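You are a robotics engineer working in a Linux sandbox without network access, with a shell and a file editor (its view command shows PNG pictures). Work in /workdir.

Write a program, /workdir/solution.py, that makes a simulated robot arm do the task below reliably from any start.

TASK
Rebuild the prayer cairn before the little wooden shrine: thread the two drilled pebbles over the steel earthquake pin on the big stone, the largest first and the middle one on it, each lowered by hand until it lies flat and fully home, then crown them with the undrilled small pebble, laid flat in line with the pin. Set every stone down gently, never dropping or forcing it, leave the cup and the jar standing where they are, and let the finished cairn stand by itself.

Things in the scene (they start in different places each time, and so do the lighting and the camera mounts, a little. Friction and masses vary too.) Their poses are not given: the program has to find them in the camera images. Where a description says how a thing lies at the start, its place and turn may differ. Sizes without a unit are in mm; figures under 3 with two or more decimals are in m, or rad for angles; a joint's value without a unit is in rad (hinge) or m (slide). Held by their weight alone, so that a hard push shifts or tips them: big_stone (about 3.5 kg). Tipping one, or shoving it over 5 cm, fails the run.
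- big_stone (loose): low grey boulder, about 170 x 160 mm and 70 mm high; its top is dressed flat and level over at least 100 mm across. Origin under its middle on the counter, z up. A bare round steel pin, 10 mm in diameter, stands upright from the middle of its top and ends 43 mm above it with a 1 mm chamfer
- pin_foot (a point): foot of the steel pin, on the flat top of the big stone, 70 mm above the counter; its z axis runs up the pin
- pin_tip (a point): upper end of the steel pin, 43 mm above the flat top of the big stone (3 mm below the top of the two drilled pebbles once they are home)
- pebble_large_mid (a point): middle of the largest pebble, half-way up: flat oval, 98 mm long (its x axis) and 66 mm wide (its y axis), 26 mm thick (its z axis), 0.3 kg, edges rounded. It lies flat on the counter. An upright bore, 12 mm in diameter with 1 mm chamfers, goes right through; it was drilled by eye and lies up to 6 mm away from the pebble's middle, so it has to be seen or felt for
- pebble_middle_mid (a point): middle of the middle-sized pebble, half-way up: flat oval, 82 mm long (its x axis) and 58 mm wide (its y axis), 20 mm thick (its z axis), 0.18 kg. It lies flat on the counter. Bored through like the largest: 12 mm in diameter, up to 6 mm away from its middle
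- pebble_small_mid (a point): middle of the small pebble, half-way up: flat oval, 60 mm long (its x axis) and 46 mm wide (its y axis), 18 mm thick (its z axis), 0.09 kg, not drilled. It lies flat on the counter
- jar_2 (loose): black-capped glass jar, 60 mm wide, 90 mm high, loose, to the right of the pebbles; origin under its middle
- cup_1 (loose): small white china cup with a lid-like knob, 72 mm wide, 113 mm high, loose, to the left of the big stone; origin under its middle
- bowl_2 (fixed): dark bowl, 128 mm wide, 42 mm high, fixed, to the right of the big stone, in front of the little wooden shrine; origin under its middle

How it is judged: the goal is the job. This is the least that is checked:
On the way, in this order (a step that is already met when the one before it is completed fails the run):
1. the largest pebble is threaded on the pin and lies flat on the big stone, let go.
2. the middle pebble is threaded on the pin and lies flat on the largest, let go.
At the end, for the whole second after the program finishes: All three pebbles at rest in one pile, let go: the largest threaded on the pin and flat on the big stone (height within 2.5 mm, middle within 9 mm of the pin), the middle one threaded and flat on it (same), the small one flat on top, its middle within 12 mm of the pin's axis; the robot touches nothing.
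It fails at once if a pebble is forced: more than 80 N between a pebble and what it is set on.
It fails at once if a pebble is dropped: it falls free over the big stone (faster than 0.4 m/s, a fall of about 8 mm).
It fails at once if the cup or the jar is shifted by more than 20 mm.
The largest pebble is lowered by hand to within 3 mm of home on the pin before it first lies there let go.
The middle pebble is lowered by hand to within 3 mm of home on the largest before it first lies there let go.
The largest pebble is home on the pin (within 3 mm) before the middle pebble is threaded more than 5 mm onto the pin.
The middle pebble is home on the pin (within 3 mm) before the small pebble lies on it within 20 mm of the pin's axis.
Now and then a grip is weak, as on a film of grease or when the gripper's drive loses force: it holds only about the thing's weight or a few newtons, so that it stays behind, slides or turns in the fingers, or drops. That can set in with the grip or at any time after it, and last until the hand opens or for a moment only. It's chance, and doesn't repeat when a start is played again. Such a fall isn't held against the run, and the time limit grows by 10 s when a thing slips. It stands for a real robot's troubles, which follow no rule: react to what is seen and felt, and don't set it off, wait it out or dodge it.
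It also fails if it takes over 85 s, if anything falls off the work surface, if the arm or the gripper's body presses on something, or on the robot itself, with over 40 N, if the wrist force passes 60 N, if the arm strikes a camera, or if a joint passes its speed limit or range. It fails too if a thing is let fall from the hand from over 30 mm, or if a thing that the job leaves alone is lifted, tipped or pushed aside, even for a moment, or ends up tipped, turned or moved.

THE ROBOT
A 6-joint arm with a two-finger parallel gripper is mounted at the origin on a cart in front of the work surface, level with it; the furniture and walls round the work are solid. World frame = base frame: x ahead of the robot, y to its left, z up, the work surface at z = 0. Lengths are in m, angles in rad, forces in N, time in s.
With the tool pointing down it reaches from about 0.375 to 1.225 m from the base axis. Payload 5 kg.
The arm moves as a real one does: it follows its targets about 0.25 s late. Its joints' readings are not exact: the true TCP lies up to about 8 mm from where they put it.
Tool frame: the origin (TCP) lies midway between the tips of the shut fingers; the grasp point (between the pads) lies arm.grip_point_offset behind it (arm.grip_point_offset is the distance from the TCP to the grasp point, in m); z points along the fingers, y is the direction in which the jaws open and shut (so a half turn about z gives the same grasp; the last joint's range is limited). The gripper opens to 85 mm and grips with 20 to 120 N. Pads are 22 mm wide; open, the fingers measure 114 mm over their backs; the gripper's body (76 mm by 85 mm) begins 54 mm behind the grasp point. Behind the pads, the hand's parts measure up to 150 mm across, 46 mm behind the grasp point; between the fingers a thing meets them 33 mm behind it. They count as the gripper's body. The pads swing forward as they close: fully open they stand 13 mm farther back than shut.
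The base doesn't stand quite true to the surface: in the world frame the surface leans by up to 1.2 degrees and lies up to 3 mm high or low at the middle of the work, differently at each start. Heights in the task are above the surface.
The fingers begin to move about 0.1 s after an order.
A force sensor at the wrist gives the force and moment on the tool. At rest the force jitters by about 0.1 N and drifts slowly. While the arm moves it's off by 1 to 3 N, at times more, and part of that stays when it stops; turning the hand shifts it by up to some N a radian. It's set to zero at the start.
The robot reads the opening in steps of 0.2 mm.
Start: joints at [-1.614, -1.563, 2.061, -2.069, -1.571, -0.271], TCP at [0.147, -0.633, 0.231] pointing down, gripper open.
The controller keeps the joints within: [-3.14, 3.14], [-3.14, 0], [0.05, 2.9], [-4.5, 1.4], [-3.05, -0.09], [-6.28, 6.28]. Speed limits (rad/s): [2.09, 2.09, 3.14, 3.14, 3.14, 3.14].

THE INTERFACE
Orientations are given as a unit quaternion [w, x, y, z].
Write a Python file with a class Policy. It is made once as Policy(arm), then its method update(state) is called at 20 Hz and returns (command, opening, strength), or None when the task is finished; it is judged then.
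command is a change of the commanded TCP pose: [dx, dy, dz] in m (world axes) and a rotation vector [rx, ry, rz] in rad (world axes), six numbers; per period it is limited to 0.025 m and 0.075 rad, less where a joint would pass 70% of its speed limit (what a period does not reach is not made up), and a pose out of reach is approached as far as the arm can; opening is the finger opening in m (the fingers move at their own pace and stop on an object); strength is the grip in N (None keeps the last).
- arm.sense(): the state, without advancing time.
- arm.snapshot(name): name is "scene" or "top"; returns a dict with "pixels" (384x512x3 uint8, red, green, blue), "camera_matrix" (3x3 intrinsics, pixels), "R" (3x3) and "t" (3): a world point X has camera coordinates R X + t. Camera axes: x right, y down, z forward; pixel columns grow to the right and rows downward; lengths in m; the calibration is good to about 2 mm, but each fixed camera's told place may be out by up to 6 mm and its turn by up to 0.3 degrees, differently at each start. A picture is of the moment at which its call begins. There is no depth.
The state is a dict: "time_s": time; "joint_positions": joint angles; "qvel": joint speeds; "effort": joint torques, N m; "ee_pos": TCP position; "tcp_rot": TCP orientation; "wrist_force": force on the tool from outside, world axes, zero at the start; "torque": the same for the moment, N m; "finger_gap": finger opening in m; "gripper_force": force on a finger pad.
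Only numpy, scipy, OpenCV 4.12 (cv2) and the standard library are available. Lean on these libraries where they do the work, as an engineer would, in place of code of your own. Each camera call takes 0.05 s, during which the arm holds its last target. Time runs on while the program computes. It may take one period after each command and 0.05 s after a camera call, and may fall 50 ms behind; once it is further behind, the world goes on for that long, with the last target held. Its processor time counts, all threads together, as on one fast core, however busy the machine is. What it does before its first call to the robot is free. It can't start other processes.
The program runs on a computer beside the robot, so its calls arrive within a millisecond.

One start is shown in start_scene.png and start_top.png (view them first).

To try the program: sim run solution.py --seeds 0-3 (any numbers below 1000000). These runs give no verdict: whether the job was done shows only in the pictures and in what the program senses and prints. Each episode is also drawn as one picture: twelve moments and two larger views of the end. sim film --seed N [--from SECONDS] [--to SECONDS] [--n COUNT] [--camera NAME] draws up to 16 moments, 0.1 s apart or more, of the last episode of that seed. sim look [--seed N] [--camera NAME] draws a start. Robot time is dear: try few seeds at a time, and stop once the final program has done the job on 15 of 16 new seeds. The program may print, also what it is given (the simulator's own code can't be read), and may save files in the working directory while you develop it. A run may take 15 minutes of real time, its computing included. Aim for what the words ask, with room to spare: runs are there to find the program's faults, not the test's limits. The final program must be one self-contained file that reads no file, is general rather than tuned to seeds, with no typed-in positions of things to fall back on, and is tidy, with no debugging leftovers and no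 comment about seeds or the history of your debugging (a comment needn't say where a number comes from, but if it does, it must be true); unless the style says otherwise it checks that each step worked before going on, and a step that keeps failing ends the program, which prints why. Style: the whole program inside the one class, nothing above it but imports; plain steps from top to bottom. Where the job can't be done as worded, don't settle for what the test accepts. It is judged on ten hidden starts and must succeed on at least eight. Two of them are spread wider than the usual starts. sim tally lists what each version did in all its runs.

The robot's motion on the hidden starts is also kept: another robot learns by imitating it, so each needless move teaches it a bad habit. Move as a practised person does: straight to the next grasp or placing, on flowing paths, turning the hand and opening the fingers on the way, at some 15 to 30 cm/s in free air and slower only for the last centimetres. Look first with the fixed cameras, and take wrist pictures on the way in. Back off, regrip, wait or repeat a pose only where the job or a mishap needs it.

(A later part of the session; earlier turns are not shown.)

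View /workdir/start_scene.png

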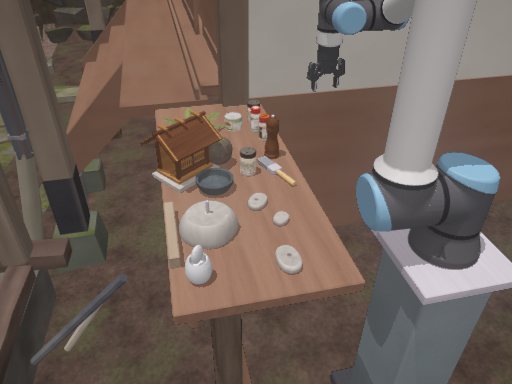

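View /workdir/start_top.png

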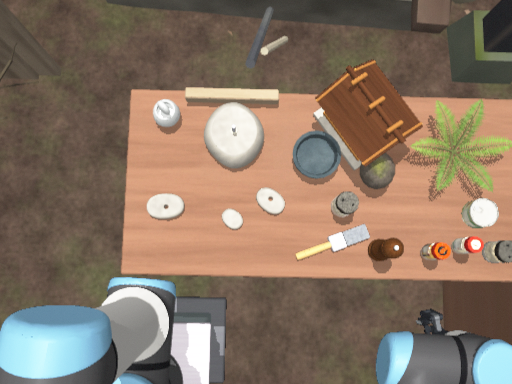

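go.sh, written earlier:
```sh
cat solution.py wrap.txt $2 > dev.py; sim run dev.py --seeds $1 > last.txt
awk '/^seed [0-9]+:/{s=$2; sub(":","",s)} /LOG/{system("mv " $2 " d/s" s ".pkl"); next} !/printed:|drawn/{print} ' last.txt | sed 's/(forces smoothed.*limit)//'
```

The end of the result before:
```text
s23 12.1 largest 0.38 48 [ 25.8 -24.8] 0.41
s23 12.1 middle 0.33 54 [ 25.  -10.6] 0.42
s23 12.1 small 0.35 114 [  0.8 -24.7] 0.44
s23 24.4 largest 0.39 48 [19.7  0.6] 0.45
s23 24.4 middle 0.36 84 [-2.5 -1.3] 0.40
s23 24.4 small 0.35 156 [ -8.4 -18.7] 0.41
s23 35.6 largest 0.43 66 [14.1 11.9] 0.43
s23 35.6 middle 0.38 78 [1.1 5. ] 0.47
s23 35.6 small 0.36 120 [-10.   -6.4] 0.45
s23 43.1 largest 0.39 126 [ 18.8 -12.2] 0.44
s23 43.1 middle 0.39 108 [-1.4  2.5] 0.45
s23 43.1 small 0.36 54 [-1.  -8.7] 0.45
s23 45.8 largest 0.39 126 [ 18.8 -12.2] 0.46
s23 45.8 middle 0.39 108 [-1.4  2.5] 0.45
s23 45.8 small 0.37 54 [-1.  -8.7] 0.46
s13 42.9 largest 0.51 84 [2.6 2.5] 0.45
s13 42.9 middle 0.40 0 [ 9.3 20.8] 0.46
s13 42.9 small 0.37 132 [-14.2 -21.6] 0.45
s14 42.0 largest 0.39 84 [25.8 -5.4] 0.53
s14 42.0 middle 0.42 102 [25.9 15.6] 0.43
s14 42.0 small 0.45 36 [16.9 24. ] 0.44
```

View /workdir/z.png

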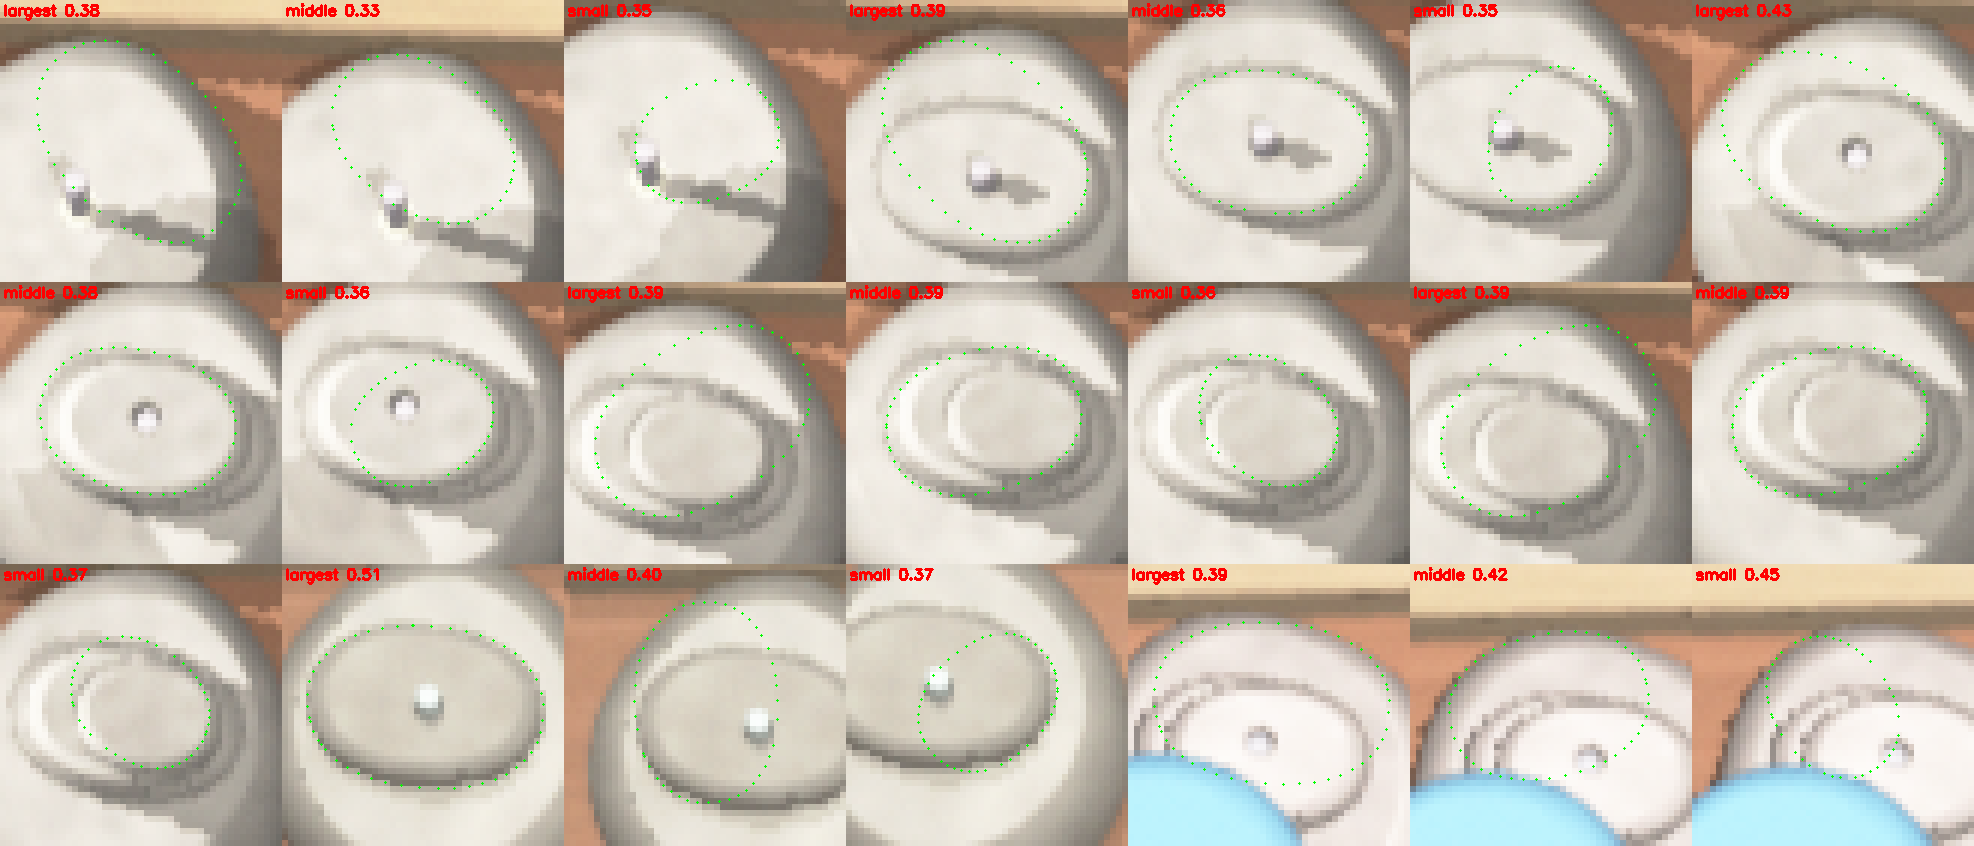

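```bash
cd /workdir; python3 - <<'E'
from ed import Ed
e=Ed('solution.py'); cut,rep=e.cut,e.rep
rep(", held=False, stride=0.2):",", held=False):")
rep("np.arange(-reach, reach + stride / 2, stride)","np.arange(-reach, reach + 0.1, 0.2)")
cut("    def find_on_cairn","    def find_big_stone","")
rep('''            if self.find_on_cairn(pebble):
                return "loose"
''','')
cut("        if left_behind:\n","        for spot in",'''        over_pin = lifted and np.linalg.norm((self.aim[:3] - self.pin_tip)[:2]) < 0.02
        if over_pin and pebble.drilled:
            yield from self.hold(0.25)
            if whereabouts == "loose" and self.seen_home(pebble):
                return "in place"
        elif over_pin or left_behind:
            if over_pin:
                pebble.mid, pebble.yaw = pebble.seat + pebble.thickness / 2 * self.UP, self.aim[3]
            yield from self.move([*self.aim[:2], max(self.aim[2], pebble.mid[2] + 0.08)], 0.2)
            yield from self.settle(0.02)
            mid = self.seen_near(pebble, pebble.mid, pebble.yaw, 0.016, held=over_pin)
            if mid is not None:
                pebble.mid = mid
                return "loose"

''')
rep("whereabouts == \"loose\" and self.seen_home","whereabouts != \"in place\" and self.seen_home")
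rep("Takes hold of a pebble that has slid into place","Takes hold of a pebble that has slid down the pin")
rep('"in place" if it slid there','"in place" if it slid down the pin')
e=Ed('wrap.txt'); e.rep("reach, held, stride)","reach, held)")
e=Ed('f3.txt'); e.rep("'largest': .15, 'middle': .02","'largest': -1, 'middle': -1")
E
bash go.sh 23 f3.txt; python3 v11.py 23; cat solution.py
```

View /workdir/z.png

```text
seed 23: ran (37.87 s, 0.22 s of it while the program computed)
  peaks : {'wrist_N': 15.21, 'joint_speed': 0.36}
    0.0 shift [-5.5  5.9  0. ] plane [ 1.8 -1.9 -1.2] pin [ 644.9 -188.8  113.2] [-1.2  0.8  0. ]
    6.9 picked largest herr -0.2 gap 64.0 hold [-3.8  2.7  1.7]
    9.2   corr [1.9 1.5 0. ] hold z 1.7 c 0.62 yaws -0.934 -1.677 q -0.935 -0.550
    14.0   home err 1.7 complied [-0.   0.1] seen True [-0.7 -0.8] 0.48
    17.7 picked middle herr -0.2 gap 55.7 hold [-2.7  2.1 -1.5]
    19.9   corr [ 1.9 -1.5 -0. ] hold z -1.5 c 0.50 yaws -1.571 -1.677 q -0.324 -0.539
    23.7   home err 1.5 complied [0. 0.] seen True [0.1 0.9] 0.43
    27.5 picked small herr -0.2 gap 42.9 hold [ 0.   0.  -4.9]
    29.6 FAULT
    29.8   corr [-2.5 18.9 -0. ] hold z -4.9 c 0.38 yaws -1.885 -1.677 q -0.942 -0.543
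    The small pebble: it slipped from the fingers.
    30.1 RECOVER [ 648.5 -185.8  149.5] 35.6
    Stopped: the small pebble is lost
1 run
from collections import deque
from itertools import chain, cycle
from types import SimpleNamespace

import cv2
import numpy as np
from scipy.optimize import least_squares
from scipy.spatial.transform import Rotation


class Policy:
    """Rebuilds the cairn: finds the stones, then picks, aligns and lowers each in turn.

    Things are located in the cameras' frame. The blue cap on the wrist, seen by both
    cameras, gives the local offset between that frame and the arm's readings.
    The steps are generators that yield one command per period.
    """

    class Mishap(Exception):
        """A step went wrong and may be tried again."""

    class GiveUp(Exception):
        """The job cannot go on."""

    DT = 0.05
    UP = np.array([0.0, 0.0, 1.0])
    PEBBLES = (  # name, length, width, thickness, drilled
        ("largest", 0.098, 0.066, 0.026, True),
        ("middle", 0.082, 0.058, 0.020, True),
        ("small", 0.060, 0.046, 0.018, False),
    )
    STONE_HEIGHT = 0.070
    PIN_LENGTH = 0.043
    CAP_RINGS = (  # outline of the wrist cap: radius, height over the TCP, slant
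        (0.0318, 0.3420, 0.0),
        (0.0436, 0.3387, 0.0064),
        (0.0463, 0.3182, 0.0197),
    )
    CAP_CENTRE = (0.0017, 0.0022, 0.0)  # off the tool's axis: along the arm's reach, and to its left
    TRAVEL_HEIGHT = 0.15
    TIP_CLEARANCE = 0.0045  # finger tips over the counter, once shut on a pebble
    JAW_ROOM = 0.011  # opening beyond a pebble's width: little, to keep the knuckles off the jar and the cup
    FAST, SLOW, FEEL = 0.26, 0.025, 0.007  # m/s
    GRIP = 50.0

    def __init__(self, arm):
        self.arm = arm
        self.state = arm.sense()
        self.target = np.array(self.state["ee_pos"])
        self.target_rot = Rotation.from_quat(self.state["tcp_rot"], scalar_first=True)
        self.start_yaw = self.yaw_of(self.state)
        # Recent aims (x, y, z, yaw). Their mean is commanded, which blends the moves.
        self.aims = deque([np.r_[self.target, self.start_yaw]] * 6, maxlen=6)
        self.opening = 0.085
        self.held_gap = None
        self.offset = np.zeros(3)  # the TCP as the cameras see it, less its reading
        self.height_error = None  # counter height as felt, less its height as seen
        self.sag = 0.0007  # how much sooner than foreseen a held pebble touches down
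        self.scene_shift = np.zeros(3)
        self.steps = self.build_cairn()

    def update(self, state):
        self.state = state
        try:
            return next(self.steps, None)
        except self.GiveUp as reason:
            print(f"Stopped: {reason}")
            return None

    # ------------------------------------------------------------------ the job

    def build_cairn(self):
        for pebble in self.survey():
            whereabouts = "loose"
            for _ in range(4):
                try:
                    if whereabouts == "loose":
                        yield from self.pick(pebble)
                        yield from self.carry(pebble)
                        if pebble.drilled:
                            yield from self.thread(pebble)
                    else:
                        yield from self.regrip_in_place(pebble)
                    yield from self.set_down(pebble)
                    yield from self.let_go(pebble)
                    break
                except self.Mishap as mishap:
                    print(f"The {pebble.name} pebble: {mishap}.")
                    whereabouts = yield from self.recover(pebble, whereabouts)
            else:
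                raise self.GiveUp(f"the {pebble.name} pebble could not be placed")
        yield from self.move(self.aim[:3] + 0.05 * self.UP, 0.2)
        yield from self.settle(0.004)
        if not self.seen_home(pebble):
            raise self.GiveUp("the small pebble is not to be seen on top of the cairn")
        print("The cairn is built.")

    def survey(self):
        """Finds the pebbles, the pin and the counter's plane."""
        top, scene = self.picture("top"), self.picture("scene")
        mask, outlines = self.stone_outlines(top)
        tip_height = self.STONE_HEIGHT + self.PIN_LENGTH
        tip_top = self.find_pin(top, np.r_[self.find_big_stone(top, mask), tip_height], 9)
        tip_scene = self.find_pin(scene, self.cast(top, tip_top, tip_height), 10)
        disagreement = self.cast(scene, tip_scene, tip_height) - self.cast(top, tip_top, tip_height)

        pebbles, sightings = [], [(tip_top, tip_scene, tip_height)]
        for name, length, width, thickness, drilled in self.PEBBLES:
            pebble = SimpleNamespace(name=name, length=length, width=width, thickness=thickness, drilled=drilled)
            if not self.find_pebble(pebble, top, outlines, 0.0):
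                raise self.GiveUp(f"the {name} pebble is not to be seen")
            pebbles.append(pebble)
            pixel, contrast = self.fit_outline(scene, pebble, pebble.mid + disagreement, pebble.yaw, 5)
            if contrast > 0.55:
                sightings.append((self.project(top, pebble.mid), pixel, thickness / 2))

        # Move the scene camera so that it agrees with the top one on average.
        self.scene_shift = np.mean([self.cast(scene, b, h) - self.cast(top, a, h) for a, b, h in sightings], axis=0)
        scene.t = scene.t + scene.R @ self.scene_shift
        feet = np.array([self.triangulate(top, a, scene, b) - h * self.UP for a, b, h in sightings])
        self.plane = least_squares(lambda p: np.r_[feet[:, :2] @ p[:2] + p[2] - feet[:, 2], 0.04 * p[:2]], np.zeros(3)).x
        self.pin_tip = self.triangulate(top, tip_top, scene, tip_scene)
        self.side_error = self.cast(scene, tip_scene, self.pin_tip[2]) - self.pin_tip
        self.facing = np.arctan2(*(self.eye(scene) - self.pin_tip)[1::-1])
        seat = self.pin_tip - self.PIN_LENGTH * self.UP
        for pebble in pebbles:
            self.find_pebble(pebble, top, outlines, self.counter(pebble.mid))
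            pebble.seat, seat = seat, seat + pebble.thickness * self.UP
        return pebbles

    def pick(self, pebble):
        """Comes in over the pebble, straddles its width and grips it."""
        yaw = self.nearest_yaw(pebble.yaw)
        pebble.bore, pebble.yaw = self.heading(yaw - pebble.yaw).apply(pebble.bore), yaw
        pebble.hold = None
        floor = pebble.mid[2] - pebble.thickness / 2
        xy = (pebble.mid - self.offset)[:2]
        if np.linalg.norm(xy - self.aim[:2]) > 0.02:
            yield from self.travel(xy, yaw)
        self.opening = pebble.width + self.JAW_ROOM
        yield from self.move([*xy, max(0.10, floor + 0.05)], 0.2, yaw)
        yield from self.sight_hand()

        xy = (pebble.mid - self.offset)[:2]
        touching = floor - self.offset[2] + (self.height_error or 0.0) - self.setback(self.opening)
        yield from self.move([*xy, touching + pebble.thickness + 0.025], 0.18)
        yield from self.move([*xy, touching + pebble.thickness + 0.005], 0.1)
        self.tare()
        if self.height_error is None:  # the pictures leave the height too unsure: feel for the counter once
            blocked = yield from self.descend(touching + 0.009, 0.05)
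            if blocked or not (yield from self.descend(touching - 0.013, 0.0045, 2.0)):
                raise self.Mishap("the fingers did not come down on the counter beside it")
            self.height_error = self.contact_height - touching
            touching = self.contact_height
        height = touching + self.setback(self.opening) - self.setback(pebble.width) + self.TIP_CLEARANCE
        if self.aim[2] < height:
            yield from self.move([*xy, height], 0.08)
        elif (yield from self.descend(height, 0.05)):
            raise self.Mishap("the fingers met something on the way down")
        grasp_pose = self.aim
        yield from self.grip(pebble)

        # The jaws centre the pebble across the hand; along the pads it stays where it lay.
        grasped = grasp_pose[:3] + self.offset
        along = self.heading(-yaw).apply(pebble.mid - grasped)[0]
        pebble.hold = pebble.bore + [along, 0, floor - grasped[2] - self.sag]
        pebble.foreseen_height = pebble.hold[2]
        pebble.grasp_pose = grasp_pose

    def grip(self, pebble):
        """Shuts the fingers gently, rising a little as the pads swing forward so as not to press the pebble down."""
        yield from self.settle(0.002)
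        for opening in [*(pebble.width + np.array([0.005, 0.002, 0.0, -0.001, -0.002, -0.003])), 0.0, 0.0, 0.0]:
            self.opening = opening
            yield from self.step(self.aim + [0, 0, 0.0002, 0])
        if abs(self.state["finger_gap"] - pebble.width + 0.002) > 0.005:
            raise self.Mishap("the fingers did not shut on its width")
        self.held_gap = self.state["finger_gap"]

    def carry(self, pebble):
        """Brings the pebble over the pin, end-on to the scene camera, and lines it up by sight."""
        yaw = self.nearest_yaw(self.facing)
        goal = self.pin_tip if pebble.drilled else pebble.seat
        yield from self.travel(self.pose_for(pebble, goal, yaw)[:2], yaw)
        yield from self.move(self.pose_for(pebble, goal + 0.022 * self.UP), 0.04)
        yield from self.settle(0.012)
        pebble.view = yield from self.sight_hand()
        self.sight_pebble(pebble)
        yield from self.move(self.pose_for(pebble, goal + 0.005 * self.UP), 0.05)
        self.tare()

    def thread(self, pebble):
        """Feels the bore onto the pin and slides the pebble most of the way down."""
        probes = cycle([(0, 0), (0, 0.0035), (0, -0.0035), (0.0035, 0), (-0.0035, 0)])
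        for _ in range(8):
            entered = self.pose_for(pebble, self.pin_tip)[2] - 0.008
            if not (yield from self.descend(entered, self.FEEL, 7.0, comply=True)):
                break
            # Even a flat contact pulls the hand towards the base; what is left over comes from a chamfer.
            outward = self.heading(self.state["joint_positions"][0]).apply([1.0, 0.0, 0.0])
            slope = (self.contact_force / self.contact_force[2] + 0.3 * outward)[:2]
            if np.linalg.norm(slope) > 0.25:
                yield from self.move(self.aim[:3] + np.r_[0.0018 * slope / np.linalg.norm(slope), 0.0005], 0.03)
            else:
                # Resting on the tip gives the pebble's true height, and with it the depth in the picture.
                pebble.hold[2] = self.pin_tip[2] - self.offset[2] - self.contact_height
                self.sight_pebble(pebble)
                yield from self.move(self.aim[:3] + 0.002 * self.UP, 0.03)
                yield from self.move(self.pose_for(pebble, self.pin_tip) + np.r_[next(probes), 0.002], 0.03)
            yield from self.hold(0.2)
        else:
            raise self.Mishap("its bore did not find the pin")
        yield from self.descend(self.pose_for(pebble, pebble.seat)[2] + 0.008, self.SLOW, 7.0, comply=True)

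    def set_down(self, pebble):
        """Lowers the pebble until it is borne, and checks that it is at its proper height."""
        home = self.pose_for(pebble, pebble.seat)[2]
        borne = yield from self.descend(home - 0.006, self.FEEL, 7.0, comply=True)
        if borne and abs(self.contact_height - home) < 0.003:
            error = self.contact_height - home + pebble.foreseen_height - pebble.hold[2]
            self.sag += 0.7 * np.clip(error, -0.003, 0.003)
            return
        if borne and self.contact_height > home:
            if self.contact_height < home + 0.010:  # slid or canted in the fingers: a light grip lets it settle
                self.opening = self.held_gap + 0.0013
            yield from self.descend(home - 0.002, 0.005, 18.0, comply=True)
            yield from self.hold(0.2)
        if not self.seen_home(pebble):
            raise self.Mishap("it did not come home")

    def let_go(self, pebble):
        self.held_gap = None
        self.opening = pebble.width + self.JAW_ROOM
        yield from self.hold(0.2)

    # ------------------------------------------------------------------ mishaps

    def recover(self, pebble, whereabouts):
        """Frees the hand and finds the pebble again: "in place" if it slid down the pin, else "loose"."""
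        self.halt([*self.target[:2], max(self.target[2], self.tcp[2])])
        self.held_gap = None
        lifted = pebble.hold is not None
        left_behind = lifted and np.linalg.norm(self.tcp - pebble.grasp_pose[:3]) < 0.06
        if lifted and (yield from self.still_holding()):
            yield from self.put_back(pebble)
            left_behind = True
        self.opening = pebble.width + self.JAW_ROOM
        yield from self.hold(0.3)

        over_pin = lifted and np.linalg.norm((self.aim[:3] - self.pin_tip)[:2]) < 0.02
        if over_pin and pebble.drilled:
            yield from self.hold(0.25)
            if whereabouts != "in place" and self.seen_home(pebble):
                return "in place"
        elif over_pin or left_behind:
            if over_pin:
                pebble.mid, pebble.yaw = pebble.seat + pebble.thickness / 2 * self.UP, self.aim[3]
            yield from self.move([*self.aim[:2], max(self.aim[2], pebble.mid[2] + 0.08)], 0.2)
            yield from self.settle(0.02)
            mid = self.seen_near(pebble, pebble.mid, pebble.yaw, 0.016, held=over_pin)
            if mid is not None:
                pebble.mid = mid
                return "loose"

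        for spot in ((0.42, -0.42), (0.42, 0.22)):  # to either side, out of the top camera's way
            for count, command in enumerate(chain(self.travel(np.array(spot), self.aim[3]), self.hold(0.5))):
                yield command
                if count % 8 == 7:
                    top = self.picture("top")
                    if self.find_pebble(pebble, top, self.stone_outlines(top)[1], self.counter(pebble.mid)):
                        return "loose"
        raise self.GiveUp(f"the {pebble.name} pebble is lost")

    def still_holding(self):
        """Whether the shutting fingers stop on something thicker than the pin."""
< truncated lines 292-390 >
...eight, aim[2] - speed * self.DT)
            if comply:
                give = np.r_[4e-5 * (force[:2] - np.clip(force[:2], -1.3, 1.3)), 0, 0]
                self.aims = deque((a + give for a in self.aims), self.aims.maxlen)
                aim += give
            yield from self.step(aim)
        return False

    def nearest_yaw(self, yaw):
        """The equivalent grasp direction that needs the least turn and spares the last joint."""
        turns = yaw + np.pi * np.arange(-4, 5)
        turns = turns[abs(turns - self.start_yaw) < 4.0]
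        return turns[np.argmin(abs(turns - self.aim[3]))]

    def yaw_of(self, state):
        x_axis = Rotation.from_quat(state["tcp_rot"], scalar_first=True).as_matrix()[:, 0]
        return np.arctan2(x_axis[1], x_axis[0])

    def heading(self, yaw):
        return Rotation.from_rotvec(yaw * self.UP)

    def pose_for(self, pebble, point, yaw=None):
        """The TCP reading at which the held pebble's underside, at its bore, is on a point."""
        return point - self.offset - self.heading(self.aim[3] if yaw is None else yaw).apply(pebble.hold)

    def setback(self, gap):
        """How far behind the TCP the finger tips stand at a given opening."""
        return 0.0572 - np.sqrt(0.0575**2 - (gap / 2 - 0.0055) ** 2)

    def counter(self, point):
        return self.plane @ [point[0], point[1], 1.0]

    # ------------------------------------------------------------------ camera geometry

    def picture(self, name):
        state = self.arm.sense()
        view = SimpleNamespace(**self.arm.snapshot(name), state=state)
        if name == "scene":
            view.t = view.t + view.R @ self.scene_shift
        return view

    def eye(self, view):
        return -view.R.T @ view.t

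    def project(self, view, points):
        image = (points @ view.R.T + view.t) @ view.camera_matrix.T
        return image[..., :2] / image[..., 2:]

    def cast(self, view, pixels, height):
        """Where the pixels' rays meet a level plane."""
        rays = np.insert(np.asarray(pixels, float), 2, 1.0, axis=-1) @ np.linalg.inv(view.camera_matrix).T @ view.R
        return self.eye(view) + rays * (height - self.eye(view)[2]) / rays[..., 2:]

    def triangulate(self, top, top_pixel, scene, scene_pixel, moved=0.0):
        """The point on the top camera's ray that best agrees with the scene camera, having moved in between."""
        def misfit(height):
            return self.project(scene, self.cast(top, top_pixel, height[0]) + moved) - scene_pixel

        return self.cast(top, top_pixel, least_squares(misfit, [0.1]).x[0])

    def circle(self, centre, radius, count=32):
        angles = np.linspace(0, 2 * np.pi, count, endpoint=False)
        return centre + radius * np.c_[np.cos(angles), np.sin(angles), 0 * angles]

    def centroid(self, points):
        moments = cv2.moments(cv2.convexHull(points.astype(np.float32)))
        return np.array([moments["m10"], moments["m01"]]) / moments["m00"]

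    def patch(self, image, centre, radius, zoom):
        crop = cv2.getRectSubPix(image, (2 * radius + 1,) * 2, tuple(map(float, centre)))
        return cv2.resize(crop.astype(np.float32), None, fx=zoom, fy=zoom)

    def stencil(self, view, points, centre, radius, zoom):
        """The points' convex outline as a mask that matches a patch."""
        mask = np.zeros(((2 * radius + 1) * zoom,) * 2, np.uint8)
        corners = (self.project(view, np.vstack(points)) - centre + radius + 0.5) * zoom - 0.5
        cv2.fillConvexPoly(mask, cv2.convexHull((16 * corners).astype(np.int32)), 1, shift=4)
        return mask > 0

    def match(self, image, template, mask, zoom):
        """Correlation of an enlarged image with a template, blurred as the camera would."""
        template = cv2.blur(cv2.blur(template.astype(np.float32), (zoom, zoom)), (zoom, zoom))
        scores = cv2.matchTemplate(image, template, cv2.TM_CCOEFF_NORMED, mask=mask.astype(np.float32))
        return np.where(abs(scores) <= 1, scores, 0)

    def peak(self, scores, zoom):
        """The best match's shift from the middle, in camera pixels, and its score."""
        _, score, _, place = cv2.minMaxLoc(scores)
        return (np.array(place) - (len(scores) - 1) / 2) / zoom, score

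    # ------------------------------------------------------------------ seeing

    def redness(self, colour):
        return (colour[..., 0] - colour[..., 2]) / (colour.mean(axis=-1) + 1)

    def stone_outlines(self, view):
        """Mask (three times enlarged) and outlines of what is grey against the reddish counter."""
        colour = view.pixels.astype(np.float32)
        grey, redness = colour.mean(axis=2), self.redness(colour)
        wood = np.median(redness[(redness > 0.35) & (grey > 110)])
        redness, grey = (cv2.resize(image, None, fx=3, fy=3) for image in (redness, grey))
        mask = ((redness < 0.58 * wood) & (grey > 55)).astype(np.uint8)
        mask = cv2.morphologyEx(mask, cv2.MORPH_OPEN, cv2.getStructuringElement(cv2.MORPH_ELLIPSE, (9, 9)))
        contours = cv2.findContours(mask, cv2.RETR_LIST, cv2.CHAIN_APPROX_NONE)[0]
        return mask, [(c[:, 0] - 1) / 3 for c in contours if 80 < len(c) < 600]

    def oval(self, view, outline, height):
        """The ellipse that an outline makes on a level plane; fill is 1 for a true ellipse."""
        m = cv2.moments((1000 * self.cast(view, outline, height)[:, :2]).astype(np.float32))
        spreads, axes = np.linalg.eigh(np.array([[m["mu20"], m["mu11"]], [m["mu11"], m["mu02"]]]) / m["m00"])
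        width, length = 4 * np.sqrt(spreads)
        return SimpleNamespace(
            mid=np.array([m["m10"] / m["m00"] / 1000, m["m01"] / m["m00"] / 1000, height]),
            length=length / 1000,
            width=width / 1000,
            yaw=np.arctan2(axes[1, 1], axes[0, 1]),
            fill=m["m00"] / (np.pi * length * width / 4),
        )

    def find_pebble(self, pebble, top, outlines, floor):
        """Sets the pebble's middle, direction and bore offset from the top view. False if not found."""
        found = []
        for outline in outlines:
            oval = self.oval(top, outline, floor + pebble.thickness / 2)
            misfit = np.hypot(oval.length - pebble.length, oval.width - pebble.width)
            if misfit > 0.005 or oval.fill < 0.985 or not 0.3 < np.linalg.norm(oval.mid) < 1.0:
                continue
            if np.median(self.patch(top.pixels[..., 2], outline.mean(axis=0), 6, 1)) < 150:
                continue  # too dark: the jar's cap has much the same outline
            oval.bore = np.zeros(3)
            if pebble.drilled:
                mouth = self.find_bore(top, oval.mid + pebble.thickness / 2 * self.UP)
                if mouth is None:
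                    continue
                oval.bore = self.heading(-oval.yaw).apply(mouth - oval.mid) * [1, 1, 0]
            found.append((misfit, oval))
        if found:
            oval = min(found, key=lambda candidate: candidate[0])[1]
            pebble.mid, pebble.yaw, pebble.bore = oval.mid, oval.yaw, oval.bore
        return bool(found)

    def find_big_stone(self, top, mask):
        """The middle of the widest pale grey thing within reach."""
        pale = mask[1::3, 1::3] & (cv2.medianBlur(top.pixels[..., 2].copy(), 15) > 140)
        inset = cv2.distanceTransform(pale, cv2.DIST_L2, 5)
        rows, columns = np.nonzero(inset > 15)
        places = self.cast(top, np.c_[columns, rows], self.STONE_HEIGHT)
        ahead = (places[:, 0] > 0.35) & (np.linalg.norm(places, axis=1) < 1.0)
        if not ahead.any():
            raise self.GiveUp("the big stone is not to be seen")
        return places[np.argmax(inset[rows, columns] * ahead), :2]

    def find_pin(self, view, tip, reach):
        """The pixel of the pin's tip, near a guess: bluish steel, with a bright end and a bright collar."""
        foot = tip - self.PIN_LENGTH * self.UP
        centre = np.round(self.project(view, (tip + foot) / 2))

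        def draw(*circles):
            return self.stencil(view, [self.circle(*c) for c in circles], centre, 11, 5)

        steel, end = draw((foot, 0.0047), (tip, 0.0047)), draw((tip, 0.0047))
        bright, shaft = end | (draw((foot, 0.008)) & ~steel), steel & ~end
        mask = draw((foot, 0.009), (tip - 0.009 * self.UP, 0.009)) | draw((foot, 0.003), (tip, 0.003))
        red, green, blue = cv2.split(self.patch(view.pixels, centre, 11 + reach, 5))
        by_hue = self.match((2 * blue - red - green) / (green + 1), steel, mask, 5)
        # The light decides whether the shaft is darker or brighter than the stone.
        by_light = [self.match(green, bright + shade * shaft, mask, 5) for shade in (-4, -2, -1, -0.4, 0.2, 0.8)]
        shift, score = self.peak(np.max(by_light, axis=0) + 0.5 * by_hue, 5)
        if score < 0.6:
            raise self.GiveUp("the pin is not to be seen")
        return self.project(view, tip) + shift

    def find_bore(self, top, guess):
        """The mouth of the bore, near a guess and at its height, or None."""
        centre = np.round(self.project(top, guess))
        spot, surround = (self.stencil(top, [self.circle(guess, r)], centre, 5, 5) for r in (0.0058, 0.012))
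        shift, score = self.peak(self.match(self.patch(top.pixels[..., 2], centre, 9, 5), ~spot, surround, 5), 5)
        return self.cast(top, self.project(top, guess) + shift, guess[2]) if score > 0.7 else None

    def fit_outline(self, view, pebble, mid, yaw, reach, held=False):
        """Slides the pebble's outline onto the picture's edges: the pixel of its middle, and their contrast."""
        around, upward = np.meshgrid(np.linspace(0, 2 * np.pi, 48), np.linspace(-1.3, 1.3, 15))
        x, y = (np.sign(c) * abs(c) ** 0.9 * np.cos(upward) ** 0.38 for c in (np.cos(around), np.sin(around)))
        z = np.sign(upward) * abs(np.sin(upward)) ** 0.38
        surface = np.c_[x.ravel(), y.ravel(), z.ravel()] * [pebble.length, pebble.width, pebble.thickness] / 2
        surface = self.project(view, mid + self.heading(yaw).apply(surface))
        normals = self.circle(0, 1, 64)[:, :2]
        if held:  # the fingers hide both sides
            normals = normals[abs(normals[:, 1]) > 0.45]
        outline = surface[np.argmax(surface @ normals.T, axis=0)]

        steps = np.arange(-reach, reach + 0.1, 0.2)
        shifts = np.stack(np.meshgrid(steps, steps), axis=-1).reshape(-1, 1, 2)
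        colour = view.pixels.astype(np.float32)
        body, inside, outside = (
            cv2.remap(colour, (outline + side * normals + shifts).astype(np.float32), None, cv2.INTER_LINEAR)
            for side in (-1.1, -0.7, 0.7)
        )
        # An edge counts by its change of light and of hue, and only with the pebble's colour within it.
        change = inside - outside
        contrast = np.tanh(np.hypot(change.mean(axis=2) / 80, (change[..., 0] - change[..., 2]) / 35))
        centre = self.project(view, mid)
        hue = np.median(self.redness(self.patch(view.pixels, centre, 4, 1)))
        stony = np.clip(2 - abs(self.redness(body) - hue) / 0.1, 0, 1) * np.clip(body.mean(axis=2) / 20 - 2.5, 0, 1)
        scores = (contrast * stony).mean(axis=1) * (abs(hue) < 0.25)
        return centre + shifts[np.argmax(scores), 0], scores.max()

    def find_cap(self, view):
        """The pixel of a point on the tool's axis inside the wrist cap, and that point by the readings."""
        tcp, swing = np.asarray(view.state["ee_pos"]), view.state["joint_positions"][0]
        axis = -Rotation.from_quat(view.state["tcp_rot"], scalar_first=True).apply(self.UP)
        unit = self.circle(0, 1)
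        outward = unit @ [np.cos(swing), np.sin(swing), 0]
        centre = tcp + self.heading(swing).apply(self.CAP_CENTRE)
        rings = [centre + r * unit + np.outer(h - slant * outward, axis) for r, h, slant in self.CAP_RINGS]
        model = self.project(view, np.vstack(rings)).astype(np.float32)
        expected, area = self.centroid(model), cv2.contourArea(cv2.convexHull(model))
        red, _, blue = cv2.split(self.patch(view.pixels, np.round(expected), 45, 3))
        best_shift, best_misfit = None, 0.13
        for dimmest, penalty in ((90, 0.0), (175, 0.04)):  # the second parts the cap from the bluish bowl
            mask = ((blue - red > 0.08 * blue + 14) & (blue > dimmest)).astype(np.uint8)
            for contour in cv2.findContours(mask, cv2.RETR_EXTERNAL, cv2.CHAIN_APPROX_SIMPLE)[0]:
                misfit = abs(cv2.contourArea(cv2.convexHull(contour)) / 9 / area - 1) + penalty
                if misfit < best_misfit:
                    shift = (self.centroid(contour) - 1) / 3 - 45 + np.round(expected) - expected
                    if np.linalg.norm(shift) < 16:
                        best_shift, best_misfit = shift, misfit
        point = tcp + self.CAP_RINGS[1][1] * axis
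        return None if best_shift is None else self.project(view, point) + best_shift, point

    def sight_hand(self):
        """Updates the offset between cameras and readings as the hand moves on. Returns the scene view."""
        for _ in range(3):
            top = self.picture("top")
            top_pixel, top_point = self.find_cap(top)
            yield from self.step(self.aim)
            scene = self.picture("scene")
            scene_pixel, scene_point = self.find_cap(scene)
            if top_pixel is not None and scene_pixel is not None:
                self.offset = self.triangulate(top, top_pixel, scene, scene_pixel, scene_point - top_point) - top_point
                break
        if not self.offset.any():
            raise self.GiveUp("the cameras do not show the wrist")
        return scene

    def sight_pebble(self, pebble):
        """Corrects where the pebble lies in the hand from its view over the pin, taking its height as known."""
        scene = pebble.view
        yaw = self.yaw_of(scene.state)
        guess = scene.state["ee_pos"] + self.offset + self.heading(yaw).apply(pebble.hold - pebble.bore)
        guess += pebble.thickness / 2 * self.UP + self.side_error
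        pixel, contrast = self.fit_outline(scene, pebble, guess, yaw, 4, held=True)
        if contrast > 0.2:
            pebble.hold += self.heading(-yaw).apply(self.cast(scene, pixel, guess[2]) - guess)

    def seen_near(self, pebble, mid, yaw, tolerance, held=False):
        """The pebble's middle, if the scene camera shows it lying flat near a place; else None."""
        scene = self.picture("scene")
        pixel, contrast = self.fit_outline(scene, pebble, mid + self.side_error, yaw, 5, held)
        seen = self.cast(scene, pixel, mid[2]) - self.side_error
        return seen if contrast > (0.2 if held else 0.45) and np.linalg.norm(seen - mid) < tolerance else None

    def seen_home(self, pebble):
        mid = pebble.seat + pebble.thickness / 2 * self.UP - self.heading(self.aim[3]).apply(pebble.bore)
        return self.seen_near(pebble, mid, self.aim[3], 0.005 if pebble.drilled else 0.008, held=True) is not None
```

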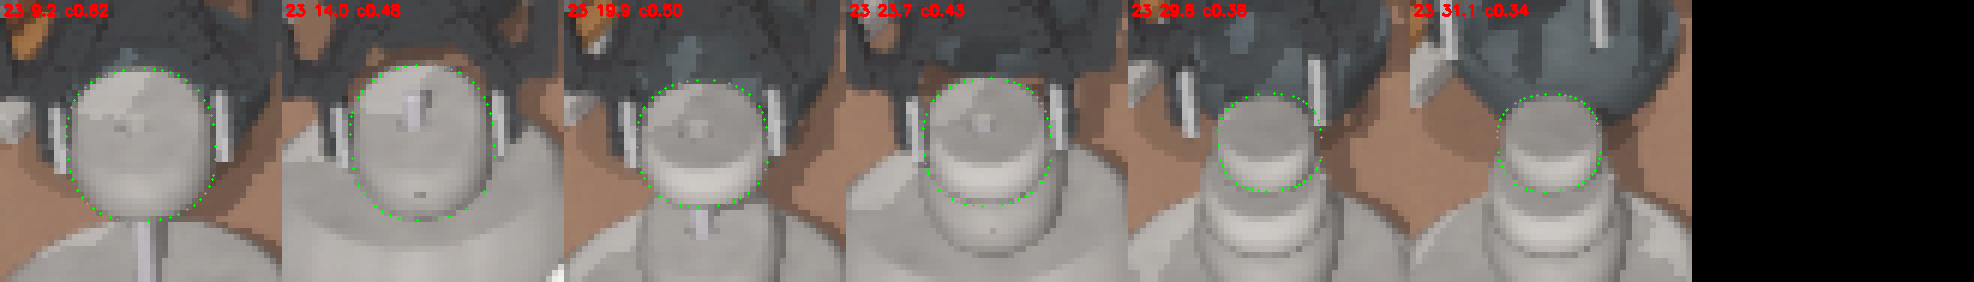

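```bash
cd /workdir; python3 - <<'E'
from ed import Ed
e=Ed('solution.py'); cut,rep=e.cut,e.rep
rep("pebble.yaw, 0.016, held=over_pin","pebble.yaw, 0.022, held=over_pin")
rep('''        if contrast > 0.2:
            pebble.hold += self.heading(-yaw).apply(self.cast(scene, pixel, guess[2]) - guess)
''','''        correction = self.cast(scene, pixel, guess[2]) - guess
        if contrast < 0.15 or np.linalg.norm(correction) > 0.007:
            raise self.Mishap("it has moved in the fingers")
        pebble.hold += self.heading(-yaw).apply(correction)
''')
rep('''        self.scene_shift = np.zeros(3)
''','''        self.scene_shift = np.zeros(3)  # brings the scene camera into agreement with the top one
        self.plane = self.pin_tip = self.side_error = self.facing = None  # from the survey
        self.force_zero = self.contact_height = self.contact_force = None  # from guarded moves
''')
rep('''        self.plane = least_squares(lambda p: np.r_[feet[:, :2] @ p[:2] + p[2] - feet[:, 2], 0.04 * p[:2]], np.zeros(3)).x
''','''        level = 0.04 * np.eye(2, 3)  # a mild preference for no slope
        self.plane = np.linalg.lstsq(np.r_[feet * [1, 1, 0] + self.UP, level], np.r_[feet[:, 2], 0, 0], rcond=None)[0]
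''')
rep('''        self.side_error = self.cast(scene, tip_scene, self.pin_tip[2]) - self.pin_tip
''','''        self.side_error = self.cast(scene, tip_scene, self.pin_tip[2]) - self.pin_tip  # what disagreement remains
''')
rep('''stays where it lay.
''','''stays where it lay.
        # "hold" leads from the TCP to the pebble's underside at its bore, in axes that turn with the hand.
''')
rep('''        around, upward = np.meshgrid''','''        # The pebble is a superellipsoid: nearly elliptical in plan, flat above and below.
        around, upward = np.meshgrid''')
rep('''having moved in between."""
''','''having moved in between."""

''')
rep("    def build_cairn(self):\n",'    def build_cairn(self):\n        """Places the pebbles, largest first, with up to four tries each."""\n')
rep("    def settle(self, tolerance):\n",'    def settle(self, tolerance):\n        """Lets the lagging arm come within a distance of its aim."""\n')
rep("    def move(self, position, speed, yaw=None):\n",'    def move(self, position, speed, yaw=None):\n        """Leads the aim along a straight line; the arm follows and blends into the next move."""\n')
rep('''True if the force limit stopped it first."""''','''True if the force limit stopped it first. Complying yields sideways."""''')
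rep("    def seen_home(self, pebble):\n",'    def seen_home(self, pebble):\n        """Whether the scene camera shows the pebble in its place on the cairn."""\n')
E
awk 'length>120' solution.py; python3 - <<'E'
from off import *
import glob,pickle
o=[]
for f in sorted(glob.glob('d/g*')):
    d=pickle.load(open(f,'rb')); a=Arm([(0,n,d['state'],d[n]) for n in('top','scene')]); p=Policy(a); pb=p.survey(); top=p.picture('top'); O=p.stone_outlines(top)[1]
    for x in pb:
        v=min([p.oval(top,k,x.thickness/2) for k in O],key=lambda v:np.linalg.norm(v.mid-x.mid))
        o.append((np.median(p.patch(top.pixels[...,2],p.project(top,x.mid),6,1)),np.hypot(v.length-x.length,v.width-x.width)*1e3,v.fill*100,*(x.mid[:2]*1e3)))
print(np.min(o,0),np.max(o,0),p.plane*1e3)
E
bash go.sh 23 f3.txt
```

```text
[ 190.     0.1   99.8  330.6 -447.8] [252.    3.2  99.9 580.3  26.9] [-10.1   1.3   5.3]
seed 23: ran (38.02 s, 0.17 s of it while the program computed)
  peaks : {'wrist_N': 15.82, 'joint_speed': 0.36}
    0.0 shift [-5.5  5.9  0. ] plane [ 1.8 -1.9 -1.2] pin [ 644.9 -188.8  113.2] [-1.2  0.8  0. ]
    6.8 picked largest herr -0.2 gap 64.0 hold [-3.8  2.7  1.7]
    9.1   corr [1.9 1.5 0. ] hold z 1.7 c 0.62 yaws -0.934 -1.677 q -0.935 -0.551
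    13.9   home err 1.7 complied [0.  0.1] seen True [-0.7 -0.8] 0.48
    17.7 picked middle herr -0.2 gap 55.7 hold [-2.7  2.1 -1.5]
    19.9   corr [ 2.1 -0.5  0. ] hold z -1.5 c 0.50 yaws -1.571 -1.677 q -0.324 -0.539
    23.6   home err 1.5 complied [0. 0.] seen True [0. 0.] 0.43
    27.4 picked small herr -0.2 gap 42.9 hold [ 0.   0.  -4.9]
    29.5 FAULT
    The small pebble: it has moved in the fingers.
    29.8 RECOVER [ 645.3 -186.1  149.8] 49.1
    31.1 -> loose
    33.0 picked small herr -0.2 gap 43.1 hold [ 0.   0.  -4.9]
    33.7   corr [ 1.5 -4.3 -0. ] hold z -4.9 c 0.45 yaws -1.677 -1.677 q -0.558 -0.541
    35.6   home err -2.0 complied [-0.  0.] seen True [-0.2  5.8] 0.47
    The cairn is built.
1 run
```

```bash
cd /workdir; sed -i 's/misfit > 0.005 or/misfit > 0.006 or/' solution.py; sim run solution.py --seeds 100-115 | grep -v "printed:" | sed 's/(forces smoothed.*limit)//' | paste -sd' ' | sed 's/seed \([0-9]*\): /\nseed \1: /g'
python3 - <<'E'
import glob,cv2,numpy as np
o=[]
for s in range(100,116):
    im=cv2.imread(sorted(glob.glob(f'pics/film_*_{s}.png'))[-1]); c=cv2.resize(im[675+170:675+370,600+170:600+390],None,fx=2.1,fy=2.1,interpolation=cv2.INTER_CUBIC); c=cv2.convertScaleAbs(c,alpha=1.5)
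    cv2.putText(c,str(s),(5,22),0,.7,(0,255,255),2); o.append(c)
cv2.imwrite('z.png',np.vstack([np.hstack(o[i:i+4]) for i in range(0,16,4)]))
E
```

View /workdir/z.png

```text

seed 100: ran (63.02 s, 0.12 s of it while the program computed)   peaks : {'wrist_N': 18.44, 'joint_speed': 0.34}     The largest pebble: it has moved in the fingers.     The largest pebble: it has moved in the fingers.     The largest pebble: it has moved in the fingers.     The largest pebble: it has moved in the fingers.     Stopped: the largest pebble could not be placed 
seed 101: ran (36.38 s, 0.12 s of it while the program computed)   peaks : {'wrist_N': 20.42, 'joint_speed': 0.33}     The small pebble: it slipped from the fingers.     The cairn is built. 
seed 102: ran (34.12 s, 0.17 s of it while the program computed)   peaks : {'wrist_N': 16.14, 'joint_speed': 0.46}     The cairn is built. 
seed 103: ran (35.33 s, 0.12 s of it while the program computed)   peaks : {'wrist_N': 18.54, 'joint_speed': 0.39}     The cairn is built. 
seed 104: ran (32.82 s, 0.17 s of it while the program computed)   peaks : {'wrist_N': 30.37, 'joint_speed': 0.3}     The cairn is built. 
seed 105: ran (78.43 s, 0.12 s of it while the program computed)   peaks : {'wrist_N': 23.06, 'joint_speed': 0.47}     The small pebble: it has moved in the fingers.     The small pebble: it has moved in the fingers.     The small pebble: it has moved in the fingers.     The small pebble: it has moved in the fingers.     Stopped: the small pebble could not be placed 
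seed 106: ran (41.38 s, 0.07 s of it while the program computed)   peaks : {'wrist_N': 19.52, 'joint_speed': 0.34}     The small pebble: it slipped from the fingers.     The small pebble: it slipped from the fingers.     The cairn is built. 
seed 107: ran (34.73 s, 0.13 s of it while the program computed)   peaks : {'wrist_N': 23.02, 'joint_speed': 0.3}     The cairn is built. 
seed 108: ran (35.68 s, 0.07 s of it while the program computed)   peaks : {'wrist_N': 15.81, 'joint_speed': 0.41}     The cairn is built. 
seed 109: ran (43.14 s, 0.14 s of it while the program computed)   peaks : {'wrist_N': 14.58, 'joint_speed': 0.56}     The small pebble: it slipped from the fingers.     The cairn is built. 
seed 110: ran (35.2 s, 0.15 s of it while the program computed)   peaks : {'wrist_N': 17.74, 'joint_speed': 0.32}     The cairn is built. 
seed 111: ran (33.19 s, 0.14 s of it while the program computed)   peaks : {'wrist_N': 24.22, 'joint_speed': 0.38}     The cairn is built. 
seed 112: ran (35.78 s, 0.12 s of it while the program computed)   peaks : {'wrist_N': 18.49, 'joint_speed': 0.29}     The cairn is built. 
seed 113: ran (35.66 s, 0.21 s of it while the program computed)   peaks : {'wrist_N': 19.78, 'joint_speed': 0.48}     The cairn is built. 
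seed 114: ran (34.11 s, 0.26 s of it while the program computed)   peaks : {'wrist_N': 20.28, 'joint_speed': 0.48}     The cairn is built. 
seed 115: ran (34.12 s, 0.17 s of it while the program computed)   peaks : {'wrist_N': 21.94, 'joint_speed': 0.26}     The cairn is built. seed 100 drawn, picture: /workdir/pics/film_80_100.png seed 101 drawn, picture: /workdir/pics/film_80_101.png seed 102 drawn, picture: /workdir/pics/film_80_102.png seed 103 drawn, picture: /workdir/pics/film_80_103.png seed 104 drawn, picture: /workdir/pics/film_80_104.png seed 105 drawn, picture: /workdir/pics/film_80_105.png seed 106 drawn, picture: /workdir/pics/film_80_106.png seed 107 drawn, picture: /workdir/pics/film_80_107.png seed 108 drawn, picture: /workdir/pics/film_80_108.png seed 109 drawn, picture: /workdir/pics/film_80_109.png seed 110 drawn, picture: /workdir/pics/film_80_110.png seed 111 drawn, picture: /workdir/pics/film_80_111.png seed 112 drawn, picture: /workdir/pics/film_80_112.png seed 113 drawn, picture: /workdir/pics/film_80_113.png seed 114 drawn, picture: /workdir/pics/film_80_114.png seed 115 drawn, picture: /workdir/pics/film_80_115.png 16 run
```

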